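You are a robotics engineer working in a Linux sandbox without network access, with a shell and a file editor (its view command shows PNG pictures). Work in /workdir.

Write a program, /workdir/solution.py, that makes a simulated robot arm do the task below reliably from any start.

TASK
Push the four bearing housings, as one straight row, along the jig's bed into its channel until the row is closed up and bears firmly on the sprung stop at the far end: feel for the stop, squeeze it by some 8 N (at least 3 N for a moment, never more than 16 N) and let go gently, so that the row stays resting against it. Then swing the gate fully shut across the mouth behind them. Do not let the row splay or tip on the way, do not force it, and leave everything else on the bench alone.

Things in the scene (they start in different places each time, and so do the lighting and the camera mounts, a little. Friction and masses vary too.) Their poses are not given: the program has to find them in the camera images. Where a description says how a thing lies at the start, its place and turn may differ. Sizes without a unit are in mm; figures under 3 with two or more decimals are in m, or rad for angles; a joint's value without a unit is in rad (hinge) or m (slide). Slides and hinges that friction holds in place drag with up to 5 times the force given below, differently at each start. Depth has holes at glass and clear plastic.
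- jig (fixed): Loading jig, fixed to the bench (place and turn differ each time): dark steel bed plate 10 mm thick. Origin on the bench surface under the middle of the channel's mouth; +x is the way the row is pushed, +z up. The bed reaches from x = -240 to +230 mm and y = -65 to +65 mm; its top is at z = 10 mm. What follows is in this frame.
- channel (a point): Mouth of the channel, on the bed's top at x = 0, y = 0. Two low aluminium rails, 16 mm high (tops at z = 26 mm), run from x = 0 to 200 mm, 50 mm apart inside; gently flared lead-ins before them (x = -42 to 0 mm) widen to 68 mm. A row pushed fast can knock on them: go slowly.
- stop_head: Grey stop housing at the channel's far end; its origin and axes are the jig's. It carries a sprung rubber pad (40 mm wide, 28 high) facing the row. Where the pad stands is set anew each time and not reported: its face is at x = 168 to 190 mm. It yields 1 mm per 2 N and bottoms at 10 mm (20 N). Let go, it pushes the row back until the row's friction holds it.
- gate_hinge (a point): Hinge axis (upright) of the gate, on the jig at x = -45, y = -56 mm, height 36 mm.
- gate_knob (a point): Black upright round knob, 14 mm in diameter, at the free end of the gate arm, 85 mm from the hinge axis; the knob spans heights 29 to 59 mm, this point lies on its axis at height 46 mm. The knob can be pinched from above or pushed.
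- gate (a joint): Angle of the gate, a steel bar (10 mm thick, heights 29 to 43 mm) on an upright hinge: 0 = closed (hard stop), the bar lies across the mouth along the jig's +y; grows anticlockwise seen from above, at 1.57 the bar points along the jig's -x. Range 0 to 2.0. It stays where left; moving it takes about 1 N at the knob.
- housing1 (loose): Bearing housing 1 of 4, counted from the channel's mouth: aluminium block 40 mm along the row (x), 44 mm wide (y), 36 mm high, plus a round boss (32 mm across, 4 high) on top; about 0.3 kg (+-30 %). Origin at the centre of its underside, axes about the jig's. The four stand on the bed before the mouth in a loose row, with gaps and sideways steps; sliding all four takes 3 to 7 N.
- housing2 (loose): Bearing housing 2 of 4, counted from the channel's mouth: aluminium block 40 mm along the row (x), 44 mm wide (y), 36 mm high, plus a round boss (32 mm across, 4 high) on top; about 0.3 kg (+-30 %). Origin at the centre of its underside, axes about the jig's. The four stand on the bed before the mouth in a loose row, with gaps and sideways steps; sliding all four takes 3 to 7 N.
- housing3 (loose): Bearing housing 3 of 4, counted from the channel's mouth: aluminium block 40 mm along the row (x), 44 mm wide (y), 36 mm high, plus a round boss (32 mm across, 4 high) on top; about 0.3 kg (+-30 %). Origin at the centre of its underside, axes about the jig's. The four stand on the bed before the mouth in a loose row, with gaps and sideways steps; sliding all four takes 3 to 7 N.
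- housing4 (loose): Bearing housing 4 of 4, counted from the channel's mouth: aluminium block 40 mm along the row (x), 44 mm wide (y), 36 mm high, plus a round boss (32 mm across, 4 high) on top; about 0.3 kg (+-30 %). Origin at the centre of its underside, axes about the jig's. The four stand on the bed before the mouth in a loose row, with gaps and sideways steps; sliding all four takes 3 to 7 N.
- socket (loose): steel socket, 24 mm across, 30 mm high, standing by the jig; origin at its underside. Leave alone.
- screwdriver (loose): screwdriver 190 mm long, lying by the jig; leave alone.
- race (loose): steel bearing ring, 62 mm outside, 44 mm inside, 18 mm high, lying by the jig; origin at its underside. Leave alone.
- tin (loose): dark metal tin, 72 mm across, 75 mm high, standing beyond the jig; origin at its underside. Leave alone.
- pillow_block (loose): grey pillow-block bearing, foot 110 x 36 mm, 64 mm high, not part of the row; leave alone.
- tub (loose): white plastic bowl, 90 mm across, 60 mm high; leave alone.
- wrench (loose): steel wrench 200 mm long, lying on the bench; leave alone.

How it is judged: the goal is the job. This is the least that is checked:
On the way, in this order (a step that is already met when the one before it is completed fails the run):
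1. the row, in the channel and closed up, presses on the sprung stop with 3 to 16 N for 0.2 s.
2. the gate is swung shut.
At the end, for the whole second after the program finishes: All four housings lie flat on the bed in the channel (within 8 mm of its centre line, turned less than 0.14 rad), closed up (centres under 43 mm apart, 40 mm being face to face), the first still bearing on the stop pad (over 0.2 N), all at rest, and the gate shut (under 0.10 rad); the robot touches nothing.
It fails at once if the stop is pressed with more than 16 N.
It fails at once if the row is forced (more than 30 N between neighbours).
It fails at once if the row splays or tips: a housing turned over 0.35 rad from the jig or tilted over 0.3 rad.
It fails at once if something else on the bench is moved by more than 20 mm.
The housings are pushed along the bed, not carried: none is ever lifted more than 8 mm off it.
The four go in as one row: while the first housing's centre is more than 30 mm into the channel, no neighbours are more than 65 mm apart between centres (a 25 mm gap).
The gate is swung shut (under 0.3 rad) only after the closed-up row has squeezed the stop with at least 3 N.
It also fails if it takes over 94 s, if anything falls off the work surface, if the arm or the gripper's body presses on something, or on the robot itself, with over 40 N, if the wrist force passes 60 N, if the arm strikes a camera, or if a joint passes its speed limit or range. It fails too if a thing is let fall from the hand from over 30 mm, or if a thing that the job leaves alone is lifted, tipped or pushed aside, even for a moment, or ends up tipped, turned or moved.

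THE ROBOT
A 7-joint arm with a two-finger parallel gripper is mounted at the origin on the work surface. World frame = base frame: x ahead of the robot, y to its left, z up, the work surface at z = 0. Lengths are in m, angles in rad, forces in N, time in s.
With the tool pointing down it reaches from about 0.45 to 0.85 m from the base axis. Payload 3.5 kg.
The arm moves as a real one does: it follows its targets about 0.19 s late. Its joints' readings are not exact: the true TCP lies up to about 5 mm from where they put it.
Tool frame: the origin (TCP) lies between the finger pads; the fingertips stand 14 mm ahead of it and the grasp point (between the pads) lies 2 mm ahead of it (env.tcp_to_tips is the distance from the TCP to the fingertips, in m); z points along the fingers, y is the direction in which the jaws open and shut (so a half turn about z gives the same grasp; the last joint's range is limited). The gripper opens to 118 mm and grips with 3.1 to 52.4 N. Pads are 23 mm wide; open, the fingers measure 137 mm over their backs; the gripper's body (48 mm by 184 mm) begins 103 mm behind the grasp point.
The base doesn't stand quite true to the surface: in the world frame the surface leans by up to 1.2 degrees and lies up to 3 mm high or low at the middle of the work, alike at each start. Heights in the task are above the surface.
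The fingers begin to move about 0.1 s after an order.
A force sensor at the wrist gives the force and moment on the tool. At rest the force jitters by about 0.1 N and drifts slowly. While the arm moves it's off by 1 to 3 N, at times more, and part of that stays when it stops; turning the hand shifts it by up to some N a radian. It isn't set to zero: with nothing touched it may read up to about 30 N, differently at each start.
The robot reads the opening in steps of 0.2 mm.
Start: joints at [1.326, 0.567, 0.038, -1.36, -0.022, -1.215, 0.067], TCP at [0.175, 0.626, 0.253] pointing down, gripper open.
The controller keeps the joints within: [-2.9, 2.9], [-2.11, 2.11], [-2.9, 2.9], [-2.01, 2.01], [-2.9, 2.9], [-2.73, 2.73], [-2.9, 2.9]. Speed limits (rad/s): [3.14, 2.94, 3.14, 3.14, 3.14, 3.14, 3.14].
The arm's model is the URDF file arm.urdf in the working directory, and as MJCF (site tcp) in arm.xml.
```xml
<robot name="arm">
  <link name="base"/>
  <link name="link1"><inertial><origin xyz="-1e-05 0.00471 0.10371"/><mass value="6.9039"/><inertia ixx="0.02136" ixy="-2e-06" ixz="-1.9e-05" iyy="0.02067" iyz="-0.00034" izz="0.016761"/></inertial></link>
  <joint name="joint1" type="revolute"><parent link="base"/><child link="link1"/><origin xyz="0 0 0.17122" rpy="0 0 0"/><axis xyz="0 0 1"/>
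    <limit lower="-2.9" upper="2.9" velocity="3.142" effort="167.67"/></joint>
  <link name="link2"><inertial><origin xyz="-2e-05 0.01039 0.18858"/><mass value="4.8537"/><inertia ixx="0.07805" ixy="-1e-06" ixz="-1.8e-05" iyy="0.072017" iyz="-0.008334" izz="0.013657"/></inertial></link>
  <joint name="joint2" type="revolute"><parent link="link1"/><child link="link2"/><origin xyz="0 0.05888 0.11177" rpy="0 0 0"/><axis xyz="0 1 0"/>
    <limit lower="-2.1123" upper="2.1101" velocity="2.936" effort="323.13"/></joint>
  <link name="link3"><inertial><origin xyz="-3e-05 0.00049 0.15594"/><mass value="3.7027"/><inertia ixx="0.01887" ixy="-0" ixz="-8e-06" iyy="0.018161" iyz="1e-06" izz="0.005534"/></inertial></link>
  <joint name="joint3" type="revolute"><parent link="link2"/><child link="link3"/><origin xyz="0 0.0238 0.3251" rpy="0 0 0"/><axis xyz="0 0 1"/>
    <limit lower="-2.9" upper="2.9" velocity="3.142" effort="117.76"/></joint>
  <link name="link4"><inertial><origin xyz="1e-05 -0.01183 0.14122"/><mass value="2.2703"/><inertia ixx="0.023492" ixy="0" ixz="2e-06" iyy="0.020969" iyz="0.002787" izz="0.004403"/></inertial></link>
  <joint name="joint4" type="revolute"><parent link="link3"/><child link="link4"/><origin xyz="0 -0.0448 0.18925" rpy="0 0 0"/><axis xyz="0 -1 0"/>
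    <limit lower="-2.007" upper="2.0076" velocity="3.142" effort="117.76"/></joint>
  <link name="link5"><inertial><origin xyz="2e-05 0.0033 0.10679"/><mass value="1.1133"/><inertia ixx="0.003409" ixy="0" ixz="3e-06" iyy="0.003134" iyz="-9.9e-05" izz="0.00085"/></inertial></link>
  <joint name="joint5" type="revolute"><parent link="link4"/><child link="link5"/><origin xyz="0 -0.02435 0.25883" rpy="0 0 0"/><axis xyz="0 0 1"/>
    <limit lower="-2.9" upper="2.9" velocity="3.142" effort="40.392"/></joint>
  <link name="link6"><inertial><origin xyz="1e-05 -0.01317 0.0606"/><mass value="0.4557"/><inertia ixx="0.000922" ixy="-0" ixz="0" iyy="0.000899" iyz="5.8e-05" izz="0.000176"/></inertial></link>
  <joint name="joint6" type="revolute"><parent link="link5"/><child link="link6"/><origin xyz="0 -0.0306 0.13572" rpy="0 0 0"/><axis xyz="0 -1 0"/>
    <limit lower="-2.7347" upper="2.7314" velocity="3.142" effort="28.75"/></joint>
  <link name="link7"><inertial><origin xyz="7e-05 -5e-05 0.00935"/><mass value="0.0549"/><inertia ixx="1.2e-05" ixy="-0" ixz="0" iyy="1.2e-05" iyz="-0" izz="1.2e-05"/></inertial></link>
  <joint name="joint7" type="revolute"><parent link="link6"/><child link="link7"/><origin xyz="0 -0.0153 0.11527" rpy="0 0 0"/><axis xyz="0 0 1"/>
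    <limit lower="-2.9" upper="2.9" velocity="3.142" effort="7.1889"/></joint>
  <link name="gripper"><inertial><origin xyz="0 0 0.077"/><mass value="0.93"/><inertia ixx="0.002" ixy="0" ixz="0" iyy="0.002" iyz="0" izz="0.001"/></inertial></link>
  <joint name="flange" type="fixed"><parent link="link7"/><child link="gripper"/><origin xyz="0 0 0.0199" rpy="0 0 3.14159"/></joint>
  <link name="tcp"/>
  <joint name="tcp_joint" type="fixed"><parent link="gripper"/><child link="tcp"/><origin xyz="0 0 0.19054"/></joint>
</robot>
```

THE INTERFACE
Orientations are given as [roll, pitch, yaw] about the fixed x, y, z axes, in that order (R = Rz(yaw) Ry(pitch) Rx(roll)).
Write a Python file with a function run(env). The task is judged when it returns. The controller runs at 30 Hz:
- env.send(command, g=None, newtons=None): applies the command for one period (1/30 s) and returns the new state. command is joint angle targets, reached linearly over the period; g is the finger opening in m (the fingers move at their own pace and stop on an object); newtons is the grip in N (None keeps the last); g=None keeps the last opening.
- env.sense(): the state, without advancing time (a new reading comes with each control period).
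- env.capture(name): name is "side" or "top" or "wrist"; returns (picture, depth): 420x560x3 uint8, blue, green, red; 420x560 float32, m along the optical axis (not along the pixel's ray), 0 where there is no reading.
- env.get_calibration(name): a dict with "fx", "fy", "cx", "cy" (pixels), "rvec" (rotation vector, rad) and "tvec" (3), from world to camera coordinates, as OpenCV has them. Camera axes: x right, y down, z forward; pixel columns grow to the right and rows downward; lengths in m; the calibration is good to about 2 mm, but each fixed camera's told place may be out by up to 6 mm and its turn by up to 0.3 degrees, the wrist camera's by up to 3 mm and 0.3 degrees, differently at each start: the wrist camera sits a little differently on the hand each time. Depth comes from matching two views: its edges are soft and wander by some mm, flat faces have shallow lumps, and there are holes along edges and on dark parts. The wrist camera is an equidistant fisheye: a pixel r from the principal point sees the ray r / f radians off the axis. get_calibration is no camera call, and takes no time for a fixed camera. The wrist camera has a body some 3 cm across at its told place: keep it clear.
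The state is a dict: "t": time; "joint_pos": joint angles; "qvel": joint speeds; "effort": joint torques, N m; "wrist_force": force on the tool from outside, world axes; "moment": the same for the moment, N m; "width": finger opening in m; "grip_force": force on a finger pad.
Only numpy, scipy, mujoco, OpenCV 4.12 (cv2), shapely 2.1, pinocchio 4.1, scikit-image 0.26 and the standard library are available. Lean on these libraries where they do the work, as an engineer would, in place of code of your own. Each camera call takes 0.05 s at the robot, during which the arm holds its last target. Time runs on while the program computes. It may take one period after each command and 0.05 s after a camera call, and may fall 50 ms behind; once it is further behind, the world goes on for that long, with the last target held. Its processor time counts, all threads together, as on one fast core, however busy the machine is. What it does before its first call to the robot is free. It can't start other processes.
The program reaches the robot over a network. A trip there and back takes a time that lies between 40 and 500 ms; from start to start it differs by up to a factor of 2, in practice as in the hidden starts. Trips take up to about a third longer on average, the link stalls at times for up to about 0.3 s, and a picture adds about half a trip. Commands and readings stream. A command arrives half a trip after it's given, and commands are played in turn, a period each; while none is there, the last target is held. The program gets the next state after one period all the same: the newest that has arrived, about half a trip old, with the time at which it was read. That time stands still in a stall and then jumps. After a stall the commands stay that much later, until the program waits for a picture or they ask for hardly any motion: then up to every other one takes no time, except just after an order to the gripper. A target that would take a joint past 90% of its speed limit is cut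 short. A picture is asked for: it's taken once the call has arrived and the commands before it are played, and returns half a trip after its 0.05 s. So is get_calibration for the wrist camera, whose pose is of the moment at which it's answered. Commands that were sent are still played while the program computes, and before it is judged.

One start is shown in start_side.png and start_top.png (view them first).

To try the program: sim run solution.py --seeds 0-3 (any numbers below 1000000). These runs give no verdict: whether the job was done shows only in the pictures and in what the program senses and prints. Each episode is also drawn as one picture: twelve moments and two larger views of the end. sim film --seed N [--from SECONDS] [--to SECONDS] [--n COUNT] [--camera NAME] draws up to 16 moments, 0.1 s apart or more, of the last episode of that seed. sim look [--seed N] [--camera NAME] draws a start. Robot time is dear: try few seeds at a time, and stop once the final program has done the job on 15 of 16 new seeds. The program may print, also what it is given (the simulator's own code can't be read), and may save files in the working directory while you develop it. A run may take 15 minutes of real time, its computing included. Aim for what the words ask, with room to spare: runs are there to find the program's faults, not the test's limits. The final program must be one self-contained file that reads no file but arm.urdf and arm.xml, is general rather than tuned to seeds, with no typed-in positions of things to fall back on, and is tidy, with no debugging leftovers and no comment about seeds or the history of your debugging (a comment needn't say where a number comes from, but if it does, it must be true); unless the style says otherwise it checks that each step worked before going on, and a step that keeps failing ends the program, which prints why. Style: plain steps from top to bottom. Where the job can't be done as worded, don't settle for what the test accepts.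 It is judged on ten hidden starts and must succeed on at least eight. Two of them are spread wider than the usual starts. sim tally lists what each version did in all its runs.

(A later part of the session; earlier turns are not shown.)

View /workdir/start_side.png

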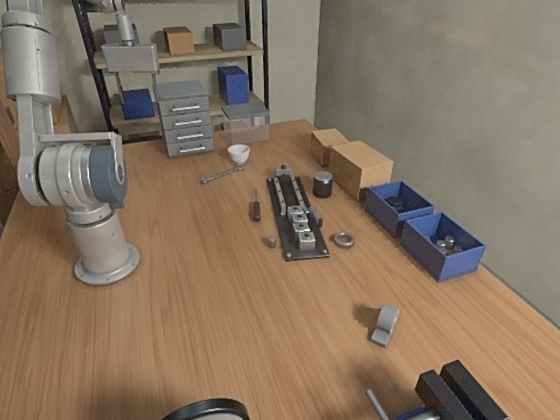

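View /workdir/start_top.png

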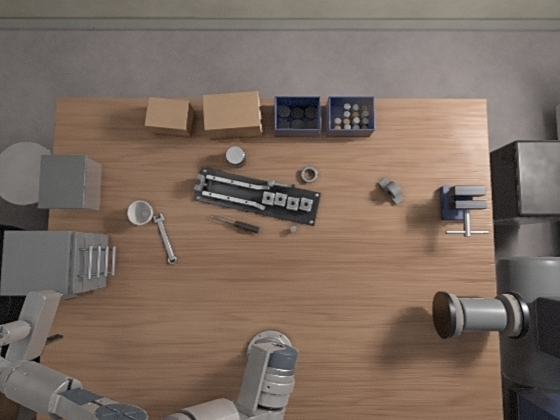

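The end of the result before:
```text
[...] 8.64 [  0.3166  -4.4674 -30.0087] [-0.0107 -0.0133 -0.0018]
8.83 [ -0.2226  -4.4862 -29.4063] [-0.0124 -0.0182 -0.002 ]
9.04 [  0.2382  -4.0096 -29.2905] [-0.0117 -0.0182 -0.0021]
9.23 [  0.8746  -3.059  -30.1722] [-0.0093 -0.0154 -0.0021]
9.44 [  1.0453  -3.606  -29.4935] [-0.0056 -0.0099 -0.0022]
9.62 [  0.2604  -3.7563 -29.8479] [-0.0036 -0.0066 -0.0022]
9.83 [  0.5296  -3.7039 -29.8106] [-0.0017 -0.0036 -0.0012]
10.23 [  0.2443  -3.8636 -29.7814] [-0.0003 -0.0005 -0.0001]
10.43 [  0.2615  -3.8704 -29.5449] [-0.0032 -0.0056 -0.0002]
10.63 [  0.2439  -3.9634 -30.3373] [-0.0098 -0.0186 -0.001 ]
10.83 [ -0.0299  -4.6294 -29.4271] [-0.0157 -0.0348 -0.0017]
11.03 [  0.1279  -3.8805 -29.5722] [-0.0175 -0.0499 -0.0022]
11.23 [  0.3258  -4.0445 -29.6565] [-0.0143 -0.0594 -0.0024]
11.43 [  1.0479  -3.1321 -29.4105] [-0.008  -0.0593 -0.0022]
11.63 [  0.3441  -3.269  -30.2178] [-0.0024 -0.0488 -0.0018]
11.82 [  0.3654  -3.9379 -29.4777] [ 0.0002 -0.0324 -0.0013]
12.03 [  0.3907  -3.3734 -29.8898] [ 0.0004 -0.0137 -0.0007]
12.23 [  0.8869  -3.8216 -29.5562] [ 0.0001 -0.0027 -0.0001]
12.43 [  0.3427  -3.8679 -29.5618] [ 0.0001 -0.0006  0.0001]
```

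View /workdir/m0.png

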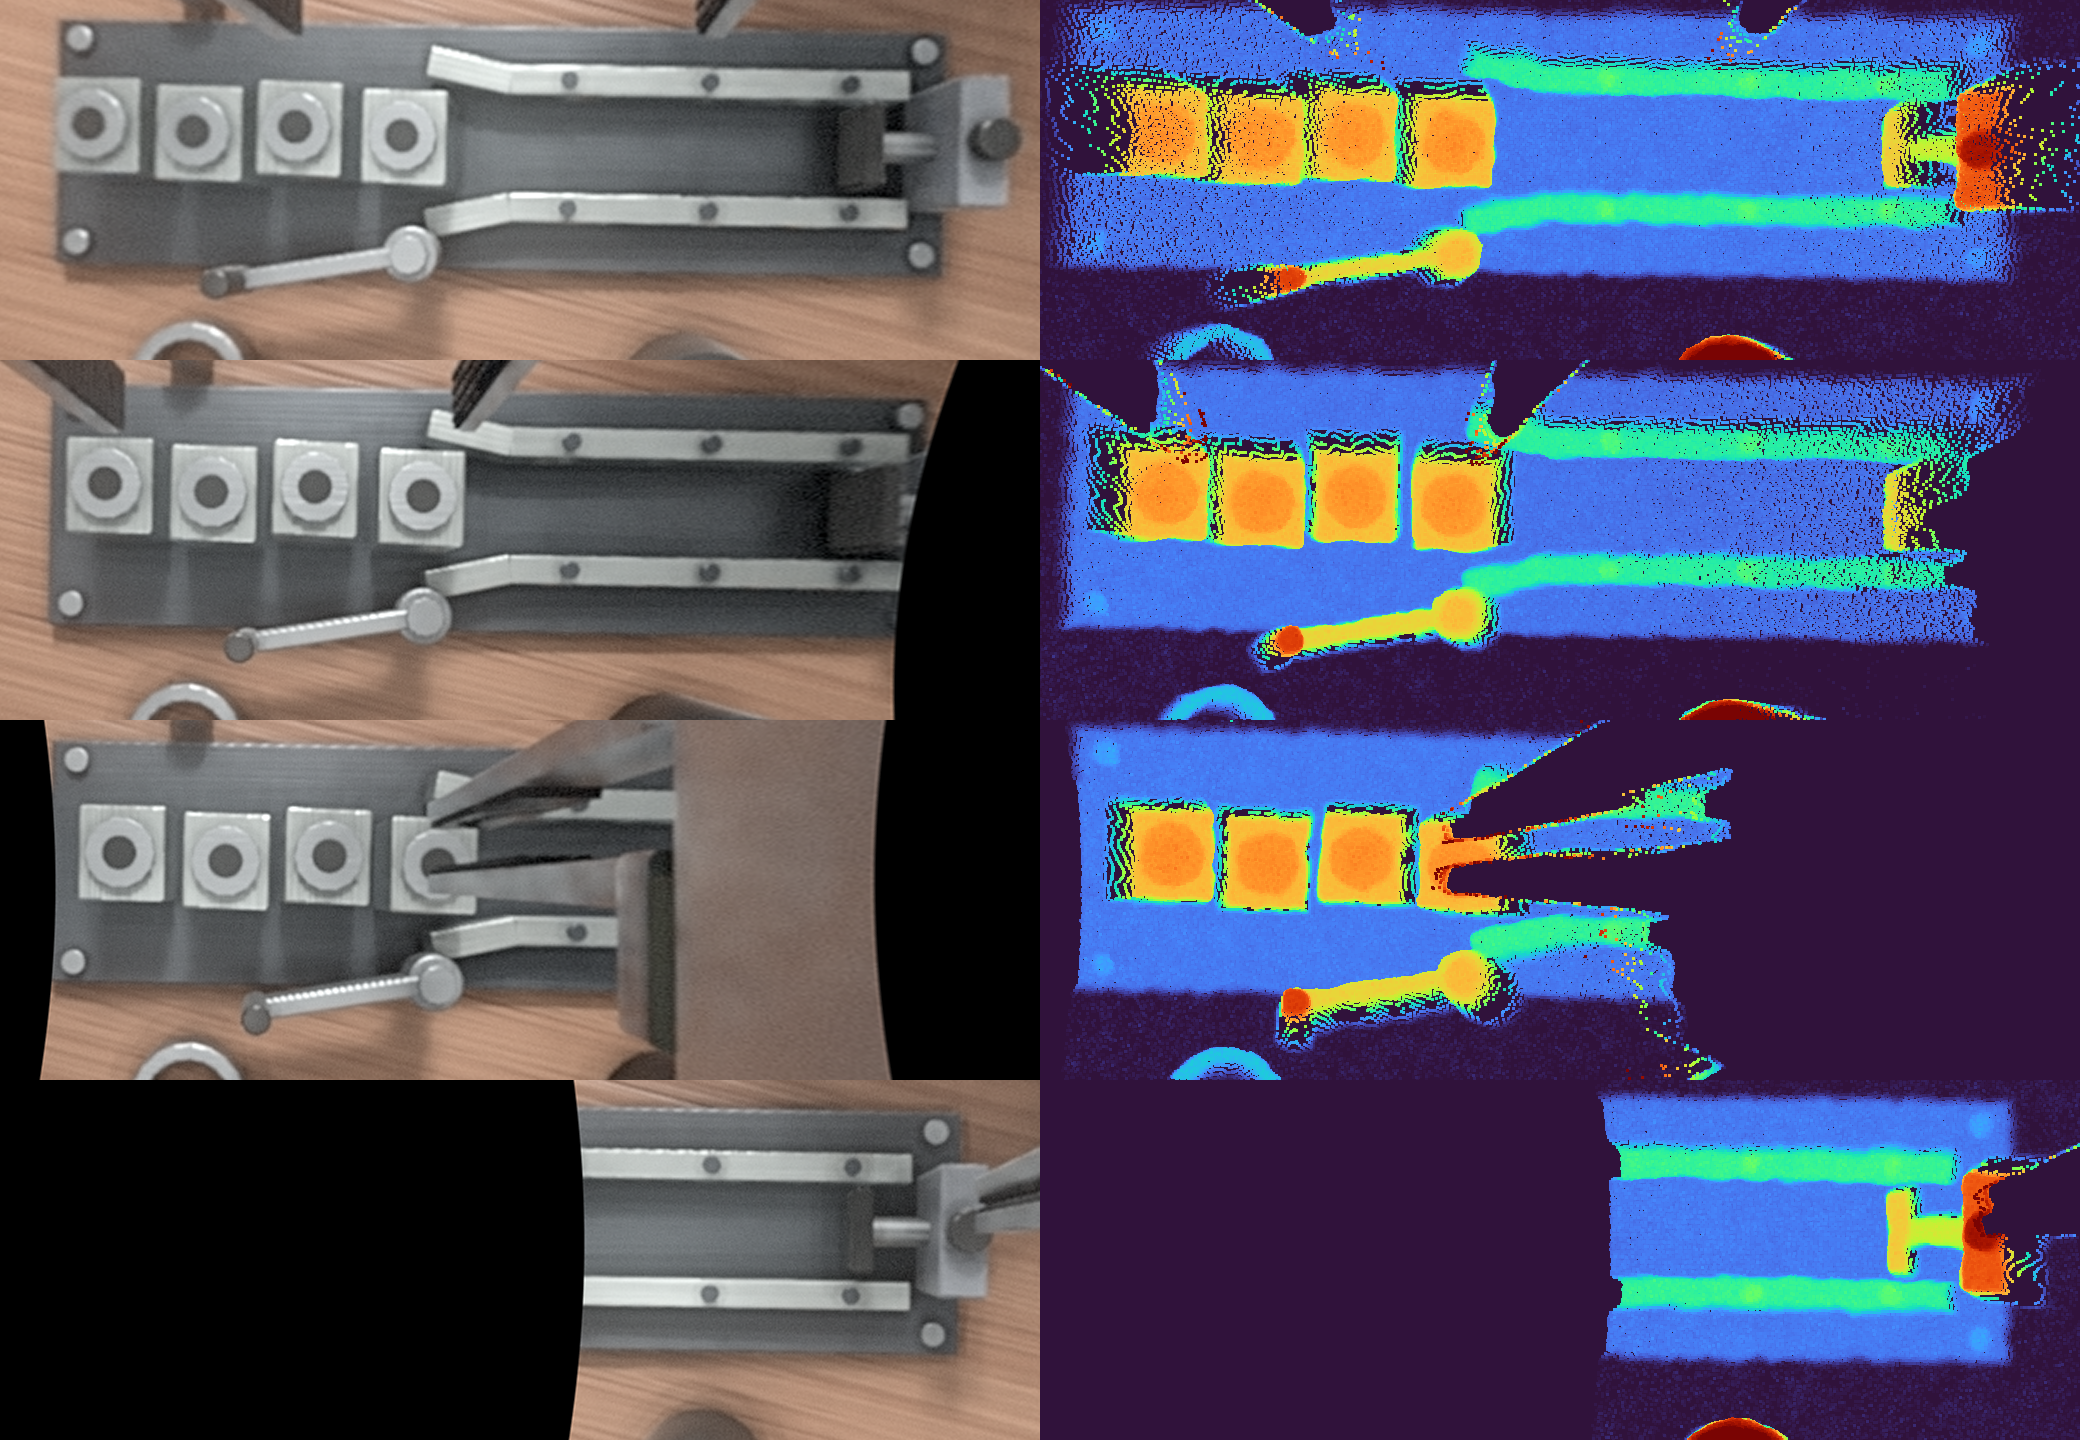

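```bash
cd /workdir; cat > solution.py <<'E'
"""Push four bearing housings into the jig's channel, seat them on the sprung stop, shut the gate.

Lengths are in m, angles in rad, forces in N. A hand pose is (x, y, z, yaw) in the jig's frame:
the place of the fingertips, with the fingers pointing straight at the bed.
"""
import cv2
import mujoco
import numpy as np
from scipy.spatial.transform import Rotation

DT = 1 / 30
JOINT_LIMITS = np.array([2.9, 2.11, 2.9, 2.01, 2.9, 2.73, 2.9])
ELBOW_UP = np.array([0.0, 0.6, 0.0, -1.7, 0.0, -0.8, 0.0])

# The jig and the housings, in the jig's frame.
BED_MIDDLE, BED_HALF_LENGTH, BED_HALF_WIDTH = -0.005, 0.235, 0.065
SCREWS = np.array([(x, y) for x in (0.03, 0.10, 0.17) for y in (-0.032, 0.032)])
SCREW_Z, SCREW_RADIUS = 0.028, 0.004
BORE_Z, BORE_RADIUS = 0.050, 0.0075
HOUSING = 0.040
PAD_NEAREST, PAD_FARTHEST, PAD_STIFFNESS = 0.168, 0.190, 2000.0
HINGE = np.array([-0.045, -0.056])
GATE_ARM, KNOB_RADIUS = 0.085, 0.007

# The hand and how it is used.
FINGER_HALF_WIDTH = 0.0115
OPEN, PUSH_OPENING, GATE_OPENING = 0.118, 0.013, 0.036
TRAVEL_Z, LOOK_Z, CLEAR_Z, PUSH_Z, GATE_Z = 0.35, 0.14, 0.09, 0.020, 0.044
PUSH_SPEED, CREEP_SPEED, RELEASE_SPEED = 0.016, 0.003, 0.002
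SQUEEZE = 8.0


class Failed(Exception):
    """A step did not work; the message says why."""


def require(condition, why):
    if not condition:
        raise Failed(why)


def ease(s):
    """Minimum-jerk blend from 0 to 1."""
    s = np.clip(s, 0, 1)
    return s**3 * (10 - 15 * s + 6 * s * s)


class Frame:
    """A frame standing on the bench: z along the given normal, x at the given heading."""

    def __init__(self, origin, heading, normal=(0, 0, 1)):
        z = np.array(normal) / np.linalg.norm(normal)
        y = np.cross(z, [np.cos(heading), np.sin(heading), 0])
        y /= np.linalg.norm(y)
        self.origin, self.heading = np.array(origin, float), heading
        self.axes = np.column_stack([np.cross(y, z), y, z])

    def to_world(self, points):
        return np.asarray(points) @ self.axes.T + self.origin

    def to_local(self, points):
        return (np.asarray(points) - self.origin) @ self.axes

    def moved(self, x, y, turn):
        return Frame(self.to_world([x, y, 0]), self.heading + turn, self.axes[:, 2])


# ---------------------------------------------------------------- seeing

class View:
    """A picture with its calibration and its depth readings as world points."""

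    def __init__(self, picture, depth, calibration, fisheye):
        self.picture, self.fisheye = picture, fisheye
        self.focal = np.array([calibration["fx"], calibration["fy"]])
        self.centre = np.array([calibration["cx"], calibration["cy"]])
        self.rotation = Rotation.from_rotvec(np.ravel(calibration["rvec"])).as_matrix()
        self.shift = np.ravel(calibration["tvec"])
        rows, columns = np.nonzero(depth > 0)
        rays = (np.column_stack([columns, rows]) - self.centre) / self.focal
        if fisheye:
            angle = np.linalg.norm(rays, axis=1, keepdims=True) + 1e-9
            rays *= np.tan(angle) / angle
        in_camera = np.column_stack([rays, np.ones(len(rays))]) * depth[rows, columns, None]
        self.points = (in_camera - self.shift) @ self.rotation

    def plan_view(self, frame, xs, ys, z):
        """The picture resampled on a level grid of the frame: columns xs, rows ys, height z."""
        x, y = np.meshgrid(xs, ys)
        p = frame.to_world(np.dstack([x, y, np.full_like(x, z)])) @ self.rotation.T + self.shift
        rays = p[..., :2] / p[..., 2:]
        if self.fisheye:
            tangent = np.linalg.norm(rays, axis=2, keepdims=True) + 1e-9
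            rays *= np.arctan(tangent) / tangent
        pixels = (rays * self.focal + self.centre).astype(np.float32)
        return cv2.remap(self.picture, pixels, None, cv2.INTER_LINEAR).astype(np.float32)

    def dark_spots(self, frame, xs, ys, z, radius, rim):
        """How much each grid point looks like the centre of a dark disc in a bright rim, -1 to 1."""
        step = xs[1] - xs[0]
        n = round((radius + rim) / step)
        distance = np.hypot(*np.mgrid[-n:n + 1, -n:n + 1]) * step
        weights = cv2.GaussianBlur((distance > radius).astype(np.float32), (0, 0), 0.0007 / step)
        grey = self.plan_view(frame, xs, ys, z).mean(axis=2)
        return np.pad(cv2.matchTemplate(grey, weights, cv2.TM_CCOEFF_NORMED), n)


def box(points, x, y, z):
    """The points that lie within the three (low, high) ranges."""
    low, high = np.transpose([x, y, z])
    return points[((points > low) & (points < high)).all(axis=1)]


def find_bed(view):
    """Rough frame of the jig in the top picture: a grey rectangle of the bed's size on wood."""
    step, n = 0.004, 68
    xs, ys = np.arange(0.0, 1.1, step), np.arange(-0.7, 0.7, step)
    plan = view.plan_view(Frame([0, 0, 0], 0), xs, ys, 0.015)
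    redness = (plan[..., 2] - plan[..., 0]) / (plan.sum(axis=2) + 1)
    greyness = np.clip(1 - redness / 0.12, 0, 1)
    dy, dx = np.mgrid[-n:n + 1, -n:n + 1] * step
    matches = []
    for heading in np.arange(0, np.pi, 0.03):
        outside = np.maximum(abs(dx * np.cos(heading) + dy * np.sin(heading)) - BED_HALF_LENGTH,
                             abs(dy * np.cos(heading) - dx * np.sin(heading)) - BED_HALF_WIDTH)
        bed, rim = outside < 0, (outside >= 0) & (outside < 0.02)
        pattern = (bed / bed.sum() - rim / rim.sum()).astype(np.float32)
        _, score, _, (i, j) = cv2.minMaxLoc(cv2.matchTemplate(greyness, pattern, cv2.TM_CCORR))
        matches.append((score, xs[i + n], ys[j + n], heading))
    score, x, y, heading = max(matches)
    require(score > 0.45, "the jig is not to be seen in the top picture")

    # The housings stand on the half of the bed that the push starts from.
    middle = Frame([x, y, 0], heading)
    points = middle.to_local(view.points)
    behind, ahead = (box(points, span, (-0.015, 0.015), (-0.03, 0.09))[:, 2].mean()
                     for span in ((-0.15, -0.05), (0.05, 0.15)))
    return middle.moved(0, 0, np.pi if ahead > behind else 0).moved(-BED_MIDDLE, 0, 0)


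def level(view, frame):
    """The frame, set down on the plane that fits the bench around the jig."""
    points = box(frame.to_local(view.points[::5]), (-0.3, 0.3), (-0.25, 0.25), (-0.03, 0.03))
    points = frame.to_world(points[abs(points[:, 1]) > BED_HALF_WIDTH + 0.025])
    terms = np.column_stack([points[:, :2], np.ones(len(points))])
    on_bench = np.ones(len(points), bool)
    for tolerance in (0.012, 0.006, 0.003, 0.002):
        require(on_bench.sum() > 500, "too little of the bench shows in the wrist camera's depth")
        plane = np.linalg.lstsq(terms[on_bench], points[on_bench, 2], rcond=None)[0]
        on_bench = abs(terms @ plane - points[:, 2]) < tolerance
    x, y, _ = frame.origin
    return Frame([x, y, plane @ [x, y, 1]], frame.heading, [-plane[0], -plane[1], 1])


def find_jig(view, rough):
    """Exact frame of the jig, from the six dark screws on its rails."""
    rough = level(view, rough)
    step, reach = 0.0005, 56
    xs, ys = np.arange(-0.02, 0.22, step), np.arange(-0.09, 0.09, step)
    spots = view.dark_spots(rough, xs, ys, SCREW_Z, SCREW_RADIUS, 0.002)
    matches = []
    for turn in np.arange(-0.08, 0.08, 0.001):
        c, s = np.cos(turn), np.sin(turn)
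        cells = (SCREWS @ [[c, s], [-s, c]] - [xs[0], ys[0]]) / step
        fit = sum(cv2.getRectSubPix(spots, (2 * reach + 1,) * 2, tuple(cell)) for cell in cells)
        _, score, _, (i, j) = cv2.minMaxLoc(fit / len(SCREWS))
        matches.append((score, (i - reach) * step, (j - reach) * step, turn))
    score, x, y, turn = max(matches)
    require(score > 0.45, "the jig's rails are not to be seen in the wrist picture")
    return rough.moved(x, y, turn)


def find_housings(view, jig):
    """Centres (x, y) of the four housings, the first one first, from their dark bores."""
    xs, ys = np.arange(-0.26, 0.20, 0.0005), np.arange(-0.036, 0.036, 0.0005)
    spots = view.dark_spots(jig, xs, ys, BORE_Z, BORE_RADIUS, 0.004)
    tops = box(jig.to_local(view.points), (xs[0], xs[-1]), (ys[0], ys[-1]), (0.042, 0.058))
    centres = []
    while len(centres) < 4:
        _, score, _, (i, j) = cv2.minMaxLoc(spots)
        require(score > 0.55, f"only {len(centres)} of the four housings are to be seen")
        centre = np.array([xs[i], ys[j]])
        spots[:, abs(xs - xs[i]) < 0.015] = 0
        if (np.linalg.norm(tops[:, :2] - centre, axis=1) < 0.016).sum() > 60:
            centres.append(centre)
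    return np.array(sorted(centres, key=lambda centre: -centre[0]))


def find_pad(view, jig):
    """x of the stop pad's face, or None if depth does not show it."""
    face = box(jig.to_local(view.points), (PAD_NEAREST - 0.008, PAD_FARTHEST + 0.005),
               (-0.014, 0.014), (0.018, 0.033))
    return np.median(face[:, 0]) if len(face) > 30 else None


def find_gate(view, jig):
    """Angle of the gate, from the depth readings on top of its bar and knob."""
    points = box(jig.to_local(view.points), (-0.15, -0.025), (-0.12, 0.05), (0.039, 0.064))
    x, y = (points[:, :2] - HINGE).T
    radius, angle = np.hypot(x, y), np.arctan2(-x, y)
    angle = angle[(radius > 0.035) & (radius < GATE_ARM + KNOB_RADIUS) & (angle > -0.3)]
    require(len(angle) > 60, "the gate is not to be seen in the wrist picture")
    return np.median(angle)
E
cat > a4.py <<'E'
exec(open('solution.py').read())
import pickle,glob,time
np.set_printoptions(precision=4,suppress=True)
import builtins
for k,f in enumerate(sorted(glob.glob('d/p1_*'))):
    o=pickle.load(open(f,'rb'))
    t=time.process_time();r=find_bed(View(*o['top'],False));print(r.origin,r.heading,time.process_time()-t)
    for n in ['mid','row']:
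        t=time.process_time();v=View(*o[n][:3],True);j=find_jig(v,r);print(n,j.origin,j.heading,j.axes[:,2])
        print(find_housings(v,j).T*1000,find_pad(v,j),find_gate(v,j),time.process_time()-t)
        xs,ys=np.arange(-.25,.25,.0005),np.arange(-.08,.08,.0005)
        s=v.dark_spots(j,xs,ys,SCREW_Z,SCREW_RADIUS,.002)
        def pk(s,p):
            i,jj=int((p[0]+.25)*2000),int((p[1]+.08)*2000);w=s[jj-14:jj+15,i-14:i+15];_,sc,_,(a,b)=cv2.minMaxLoc(w);return round(xs[i-14+a]*1000,1),round(ys[jj-14+b]*1000,1),round(sc,2)
        print(np.array([pk(s,p) for p in SCREWS]).T)
        s=-v.dark_spots(j,xs,ys,.013,.006,.003)
        print(np.array([pk(s,p) for p in [(-.225,-.052),(-.225,.052),(.215,-.052),(.215,.052)]]).T)
    v=View(*o['stop2'][:3],True);j=find_jig(v,r) if 0 else j
    print(find_pad(v,j))
E
python3 a4.py
```

```text
[ 0.4627 -0.0232  0.    ] 1.8299999999999998 0.53142702
mid [ 0.4675 -0.0333 -0.0003] 1.815 [0.0085 0.0126 0.9999]
[[ -48.   -97.  -144.  -192.5]
 [   0.     3.     0.     3. ]] 0.16897773892506784 0.5068435247809071 0.35649109
[[ 30.    30.   100.   100.   170.   169.5 ]
 [-32.    32.   -32.    32.   -32.    31.5 ]
 [  0.81   0.82   0.87   0.91   0.89   0.89]]
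[[-225.   -225.    215.5   215.5 ]
 [ -51.5    54.5   -52.5    54.  ]
 [   0.91    0.91    0.96    0.93]]
row [ 0.4683 -0.0325 -0.0001] 1.815 [0.0084 0.0096 0.9999]
[[ -47.5  -97.  -144.  -192. ]
 [   0.     3.5    0.5    3.5]] 0.16944123935660607 0.5753558193703256 0.32243564000000013
[[ 30.    30.   100.    99.5  171.5  169.5 ]
 [-32.    32.   -32.    31.5  -31.5   31.5 ]
 [  0.84   0.81   0.76   0.8    0.79   0.8 ]]
[[-225.   -218.5   207.5   216.  ]
 [ -51.5    46.    -49.     53.5 ]
 [   0.94    0.45    0.26    0.91]]
0.17079637548159676
[0.5331 0.0769 0.    ] 1.3499999999999999 0.5230126200000003
mid [ 0.5189  0.0754 -0.0046] 1.3499999999999999 [0.0078 0.0171 0.9998]
[[ -48.   -96.  -145.5 -195. ]
 [   3.     1.5    2.5    0. ]] 0.1832862225174503 0.5033970202744723 0.32902518999999986
[[ 29.5   30.   100.   100.   170.5  170.5 ]
 [-32.    32.5  -32.    32.5  -32.5   32.  ]
 [  0.97   0.95   0.93   0.95   0.91   0.93]]
[[-230.   -228.5   215.5   215.  ]
 [ -52.5    54.    -53.5    53.  ]
 [   0.78    0.93    0.95    0.89]]
row [ 0.5198  0.0768 -0.0048] 1.3479999999999999 [0.008  0.0141 0.9999]
[[ -47.5  -95.5 -145.  -194.5]
 [   3.     1.5    2.    -1. ]] 0.18318289174376629 0.605214869762023 0.30080026999999987
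[[ 30.    29.5  100.    99.5  170.5  170.  ]
 [-32.    32.5  -32.    32.   -32.5   32.  ]
 [  0.89   0.93   0.88   0.88   0.87   0.87]]
[[-228.5  -230.    207.5   216.  ]
 [ -53.     59.    -49.5    53.5 ]
 [   0.93    0.17    0.35    0.89]]
0.18713980577316827
```

```bash
cd /workdir; cat >> solution.py <<'E'


# ---------------------------------------------------------------- moving

class Arm:
    """Moves the hand through poses in self.frame and reports what it feels there."""

    def __init__(self, env):
        self.env = env
        self.model = mujoco.MjModel.from_xml_path("arm.xml")
        self.data = mujoco.MjData(self.model)
        self.state = env.sense()
        self.target = np.array(self.state["joint_pos"])
        self.frame = Frame([0, 0, 0], 0)

    def forward(self, joints):
        self.data.qpos[:] = joints
        mujoco.mj_kinematics(self.model, self.data)
        turn = self.data.site_xmat[0].reshape(3, 3).copy()
        return self.data.site_xpos[0] + self.env.tcp_to_tips * turn[:, 2], turn

    def inverse(self, pose, guess):
        """Joints for a pose, with the elbow's swivel (joint 3) as in the guess; None if there are none."""
        c, s = np.cos(pose[3]), np.sin(pose[3])
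        place = self.frame.to_world(pose[:3])
        turn = self.frame.axes @ [[c, s, 0], [s, -c, 0], [0, 0, -1]]
        joints, free, jacobian = guess.copy(), [0, 1, 3, 4, 5, 6], np.zeros((6, 7))
        for _ in range(60):
            tips, axes = self.forward(joints)
            error = np.r_[place - tips, cv2.Rodrigues(turn @ axes.T)[0].ravel()]
            if abs(error).max() < 1e-6:
                return joints
            mujoco.mj_comPos(self.model, self.data)
            mujoco.mj_jac(self.model, self.data, jacobian[:3], jacobian[3:], tips, self.model.site_bodyid[0])
            step = np.linalg.lstsq(jacobian[:, free], error, rcond=None)[0]
            joints[free] += step * min(1, 0.3 / abs(step).max())
        return None

    def posture_for(self, poses):
        """Joints at the first pose from which all the poses follow, well inside the joints' ranges.

        The elbow swivels out as far as it takes to reach close to the base, and the hand
        may be half a turn from the given yaw, which places the fingers alike.
        """
        for swivel in np.arange(-0.3, -1.25, -0.15):
            joints = ELBOW_UP.copy()
            joints[2] = swivel
            path = []
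            for pose in poses:
                joints = self.inverse(pose, joints)
                if joints is None:
                    break
                path.append(joints)
            else:
                path = np.array(path)
                path[:, 6] -= np.pi * round((path[:, 6].min() + path[:, 6].max()) / 2 / np.pi)
                if (abs(path) < JOINT_LIMITS - 0.06).all():
                    return path[0]
        raise Failed("the jig is out of the arm's reach")

    def pose_at(self, joints):
        tips, turn = self.forward(joints)
        ahead = turn[:, 0] @ self.frame.axes
        return np.r_[self.frame.to_local(tips), np.arctan2(ahead[1], ahead[0])]

    @property
    def pose(self):
        """The pose last commanded."""
        return self.pose_at(self.target)

    @property
    def tips(self):
        """Where the joints' readings put the fingertips."""
        return self.pose_at(self.state["joint_pos"])[:3]

    @property
    def force(self):
        """The force that the hand exerts, with the sensor's offset still in it."""
        return -np.asarray(self.state["wrist_force"]) @ self.frame.axes

    def send(self, joints, opening=None):
        require(joints is not None and (abs(joints) < JOINT_LIMITS - 0.01).all(), "a move leaves the arm's reach")
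        self.target = joints
        self.state = self.env.send(joints, opening)

    def step_to(self, pose):
        self.send(self.inverse(pose, self.target))

    def swing(self, joints, opening=None):
        """Move straight in joint space."""
        start = self.target
        steps = int((0.5 + abs(joints - start).max() / 0.9) / DT)
        for i in range(1, steps + 1):
            self.send(start + (joints - start) * ease(i / steps), opening)

    def follow(self, path, seconds, guard=None):
        """Run along path(0..1) at a steady pace with soft ends; stop if the force changes by more than guard."""
        steps = max(round(seconds / DT), 2)
        ramp = np.minimum(np.arange(1, steps + 1), np.arange(steps, 0, -1))
        progress = np.cumsum(np.minimum(ramp, 0.5 / DT))
        before = self.force
        for s in progress / progress[-1]:
            self.step_to(path(s))
            if guard and np.linalg.norm(self.force - before) > guard:
                place = self.tips
                self.step_to(self.pose_at(self.state["joint_pos"]))
                raise Failed(f"the hand met more than {guard:.0f} N at {np.round(place * 1000)} mm on the jig")

    def move(self, speed, guard=None, **change):
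        """Move in a straight line to the given x, y or z."""
        start = self.pose
        end = np.array([change.get(name, value) for name, value in zip("xyz_", start)])
        self.follow(lambda s: start + (end - start) * s, 0.5 + np.linalg.norm(end - start) / speed, guard)

    def settle(self, seconds=0.2):
        """Wait until the readings show the arm at rest; returns the mean force over the last seconds."""
        forces, began = [], self.state["t"]
        for _ in range(round(4 / DT)):
            last = self.state["t"]
            self.send(self.target)
            still = (abs(self.state["qvel"]).max() < 0.006 and self.state["t"] > began + 0.2
                     and np.linalg.norm(self.tips - self.pose[:3]) < 0.004)
            if not still:
                forces = []
            elif self.state["t"] > last:
                forces.append(self.force)
            if len(forces) * DT >= seconds:
                return np.mean(forces, axis=0)
        raise Failed("the arm does not come to rest")

    def look(self):
        self.settle()
        return View(*self.env.capture("wrist"), self.env.get_calibration("wrist"), fisheye=True)


# ---------------------------------------------------------------- the job

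def go_and_look(arm, x):
    """Take a wrist picture from above the bed at x, with the open fingers beside the bed."""
    arm.swing(arm.posture_for([(x, 0.0, LOOK_Z, np.pi / 2)]), OPEN)
    return arm.look()


def run(env):
    arm = Arm(env)
    rough = find_bed(View(*env.capture("top"), env.get_calibration("top"), fisheye=False))
    arm.move(0.15, z=TRAVEL_Z)
    arm.frame = rough
    arm.swing(arm.posture_for([(0, 0.02, z, np.pi / 2) for z in (TRAVEL_Z, LOOK_Z)]))
    arm.move(0.2, z=LOOK_Z)
    view = arm.look()
    jig = arm.frame = find_jig(view, rough)
    row, pad = find_housings(view, jig), find_pad(view, jig)
    print(jig.origin, jig.heading, row.T * 1000, pad, arm.state["t"])

    x0 = row[3, 0] - HOUSING / 2 - FINGER_HALF_WIDTH - 0.012
    y0 = row[3, 1]
    contact = pad - 4 * HOUSING - FINGER_HALF_WIDTH
    arm.swing(arm.posture_for([(x0, y0, CLEAR_Z, 0), (x0, y0, PUSH_Z, 0), (-0.1, 0, PUSH_Z, 0), (0.03, 0, PUSH_Z, 0)]), PUSH_OPENING)
    arm.settle()
    arm.move(0.05, guard=10, z=PUSH_Z)
    arm.settle()
    start = arm.pose
    x1 = contact - 0.014

    def line(s):
        x = x0 + (x1 - x0) * s
        return np.array([x, y0 * (1 - ease((x + 0.11) / 0.06)), PUSH_Z, start[3]])
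    print('push', arm.state['t'], arm.target)
    arm.follow(line, 0.5 + (x1 - x0) / PUSH_SPEED, guard=20)
    arm.move(0.004, x=x1 - 0.003)
    free = arm.settle(0.4)
    print('creep', arm.state['t'], free, contact)
    pose = arm.pose
    xs, fs = [], []
    while pose[0] < contact + 0.008:
        pose[0] += CREEP_SPEED * DT
        arm.step_to(pose)
        xs.append(arm.tips[0]); fs.append(arm.force[0] - free[0])
        if xs[-1] > contact - 0.005:
            a, f = np.array(xs), np.array(fs)
            drag = np.median(f[(a > x1 + 0.002) & (a < contact - 0.005)])
            if np.mean(fs[-3:]) > drag + 5:
                break
    print('held', arm.state['t'], drag, arm.settle(0.6) - free)
    arm.move(RELEASE_SPEED, x=pose[0] - 0.009)
    print('free', arm.state['t'], arm.settle() - free)
    arm.move(0.02, x=pose[0] - 0.015)
    arm.move(0.1, z=CLEAR_Z)
    arm.swing(arm.posture_for([(0, 0.02, LOOK_Z, np.pi / 2)]), OPEN)
    view = arm.look()
    j = find_jig(view, jig)
    angle = find_gate(view, j)
    print(find_housings(view, j).T * 1000, angle, jig.to_local(j.origin), arm.state['t'])

    def arc(a, z=GATE_Z, off=0.0):
        return np.r_[HINGE + GATE_ARM * np.array([-np.sin(a), np.cos(a)]) + off * np.array([np.cos(a), np.sin(a)]), z, a + np.pi / 2]
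    play = GATE_OPENING / 2 - KNOB_RADIUS
    arm.swing(arm.posture_for([arc(angle, CLEAR_Z)] + [arc(a, off=play) for a in np.linspace(angle, 0, 6)]), GATE_OPENING)
    flip = np.array([0, 0, 0, arm.pose[3] - arc(angle)[3]])
    arm.settle()
    arm.move(0.05, guard=10, z=GATE_Z)
    print('gate', arm.state['t'], arm.settle(), arm.target)
    end = 0.12
    arm.follow(lambda s: arc(angle + (end - angle) * s, off=play * ease(s / 0.2)) + flip, 0.5 + GATE_ARM * (angle - end) / 0.03, guard=18)
    f0 = arm.settle()
    print('gate creep', arm.state['t'], f0, arm.target)
    pose = arm.pose
    for i in range(round(0.017 / CREEP_SPEED / DT)):
        pose[0] += CREEP_SPEED * DT
        arm.step_to(pose)
        if arm.force[0] - f0[0] > 6:
            break
    print(arm.settle() - f0, arm.tips, arm.state['t'])
    arm.move(0.02, x=pose[0] - play)
    arm.move(0.1, z=CLEAR_Z)
    arm.swing(arm.posture_for([(0, 0.02, LOOK_Z, np.pi / 2)]), OPEN)
    view = arm.look()
    j = find_jig(view, jig)
    print(find_housings(view, j).T * 1000, find_gate(view, j), arm.state['t'])
E
cat > dev.py <<'E'
import pickle,time,numpy as np,traceback
np.set_printoptions(precision=4,suppress=True,linewidth=150)
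S={}
exec(open('solution.py').read(),S)
class Proxy:
    def __init__(s,e): s.e=e; s.tcp_to_tips=e.tcp_to_tips; s.log=[]; s.views=[]
    def send(s,q,g=None,newtons=None):
        r=s.e.send(q,g,newtons); s.log.append((np.array(q),r)); return r
    def sense(s): return s.e.sense()
    def capture(s,n):
        r=s.e.capture(n); s.views.append([n,*r,None,len(s.log)]); return r
    def get_calibration(s,n):
        r=s.e.get_calibration(n); s.views[-1][3]=r; return r
def run(env):
    p=Proxy(env)
    try: S['run'](p)
    except Exception: print(traceback.format_exc())
    name='d/r_%06d.pkl'%(int(p.views[0][1].astype(np.int64).sum())%1000000)
    pickle.dump((p.log,p.views),open(name,'wb')); print(name)
E
sim run dev.py --seeds 1
```

```text
seed 1: ran (67.59 s, 0.43 s of it while the program computed)
  peaks (forces smoothed over 0.04 s; joint_speed as a share of its limit): {'wrist_N': 22.44, 'joint_speed': 0.46}
  printed:
    [ 0.4675 -0.0333 -0.0002] 1.815 [[ -48.   -97.  -144.5 -192.5]
     [  -0.5    3.     0.     3. ]] 0.16933876408714793 5.3333
    push 10.2917 [-0.0586  0.9175 -0.6    -1.5996  0.6315 -0.828   0.4135]
    creep 26.325 [13.9686 -0.8419 18.6027] -0.0021612359128520726
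    held 33.7 -1.2640378420679532 [ 5.4117 -1.5357  1.1317]
    free 39.4917 [-6.1444  0.7826  2.7251]
    [[151.5 111.5  71.   31. ]
     [ -2.5   1.   -2.5   0. ]] 1.7268471890972696 [-0.      0.      0.0001] 44.6667
    gate 48.6833 [ 8.2647 -0.1184 20.8835] [ 0.1647  0.882  -0.6    -1.5924  0.5915 -0.8609  0.51  ]
    gate creep 54.9583 [11.9868 -2.5502 21.3545] [ 0.2983  0.7332 -0.6    -1.9335  0.6243 -0.6743  2.0904]
    [ 8.2296 -3.0791 -0.1673] [-0.0328  0.0297  0.0439] 59.8833
    [[151.5 111.5  71.   31. ]
     [ -2.5   1.   -2.5   0. ]] -0.023012695207316903 65.925
    d/r_134237.pkl
seed 1 drawn, picture: /workdir/pics/film_4_1.png
1 run
```

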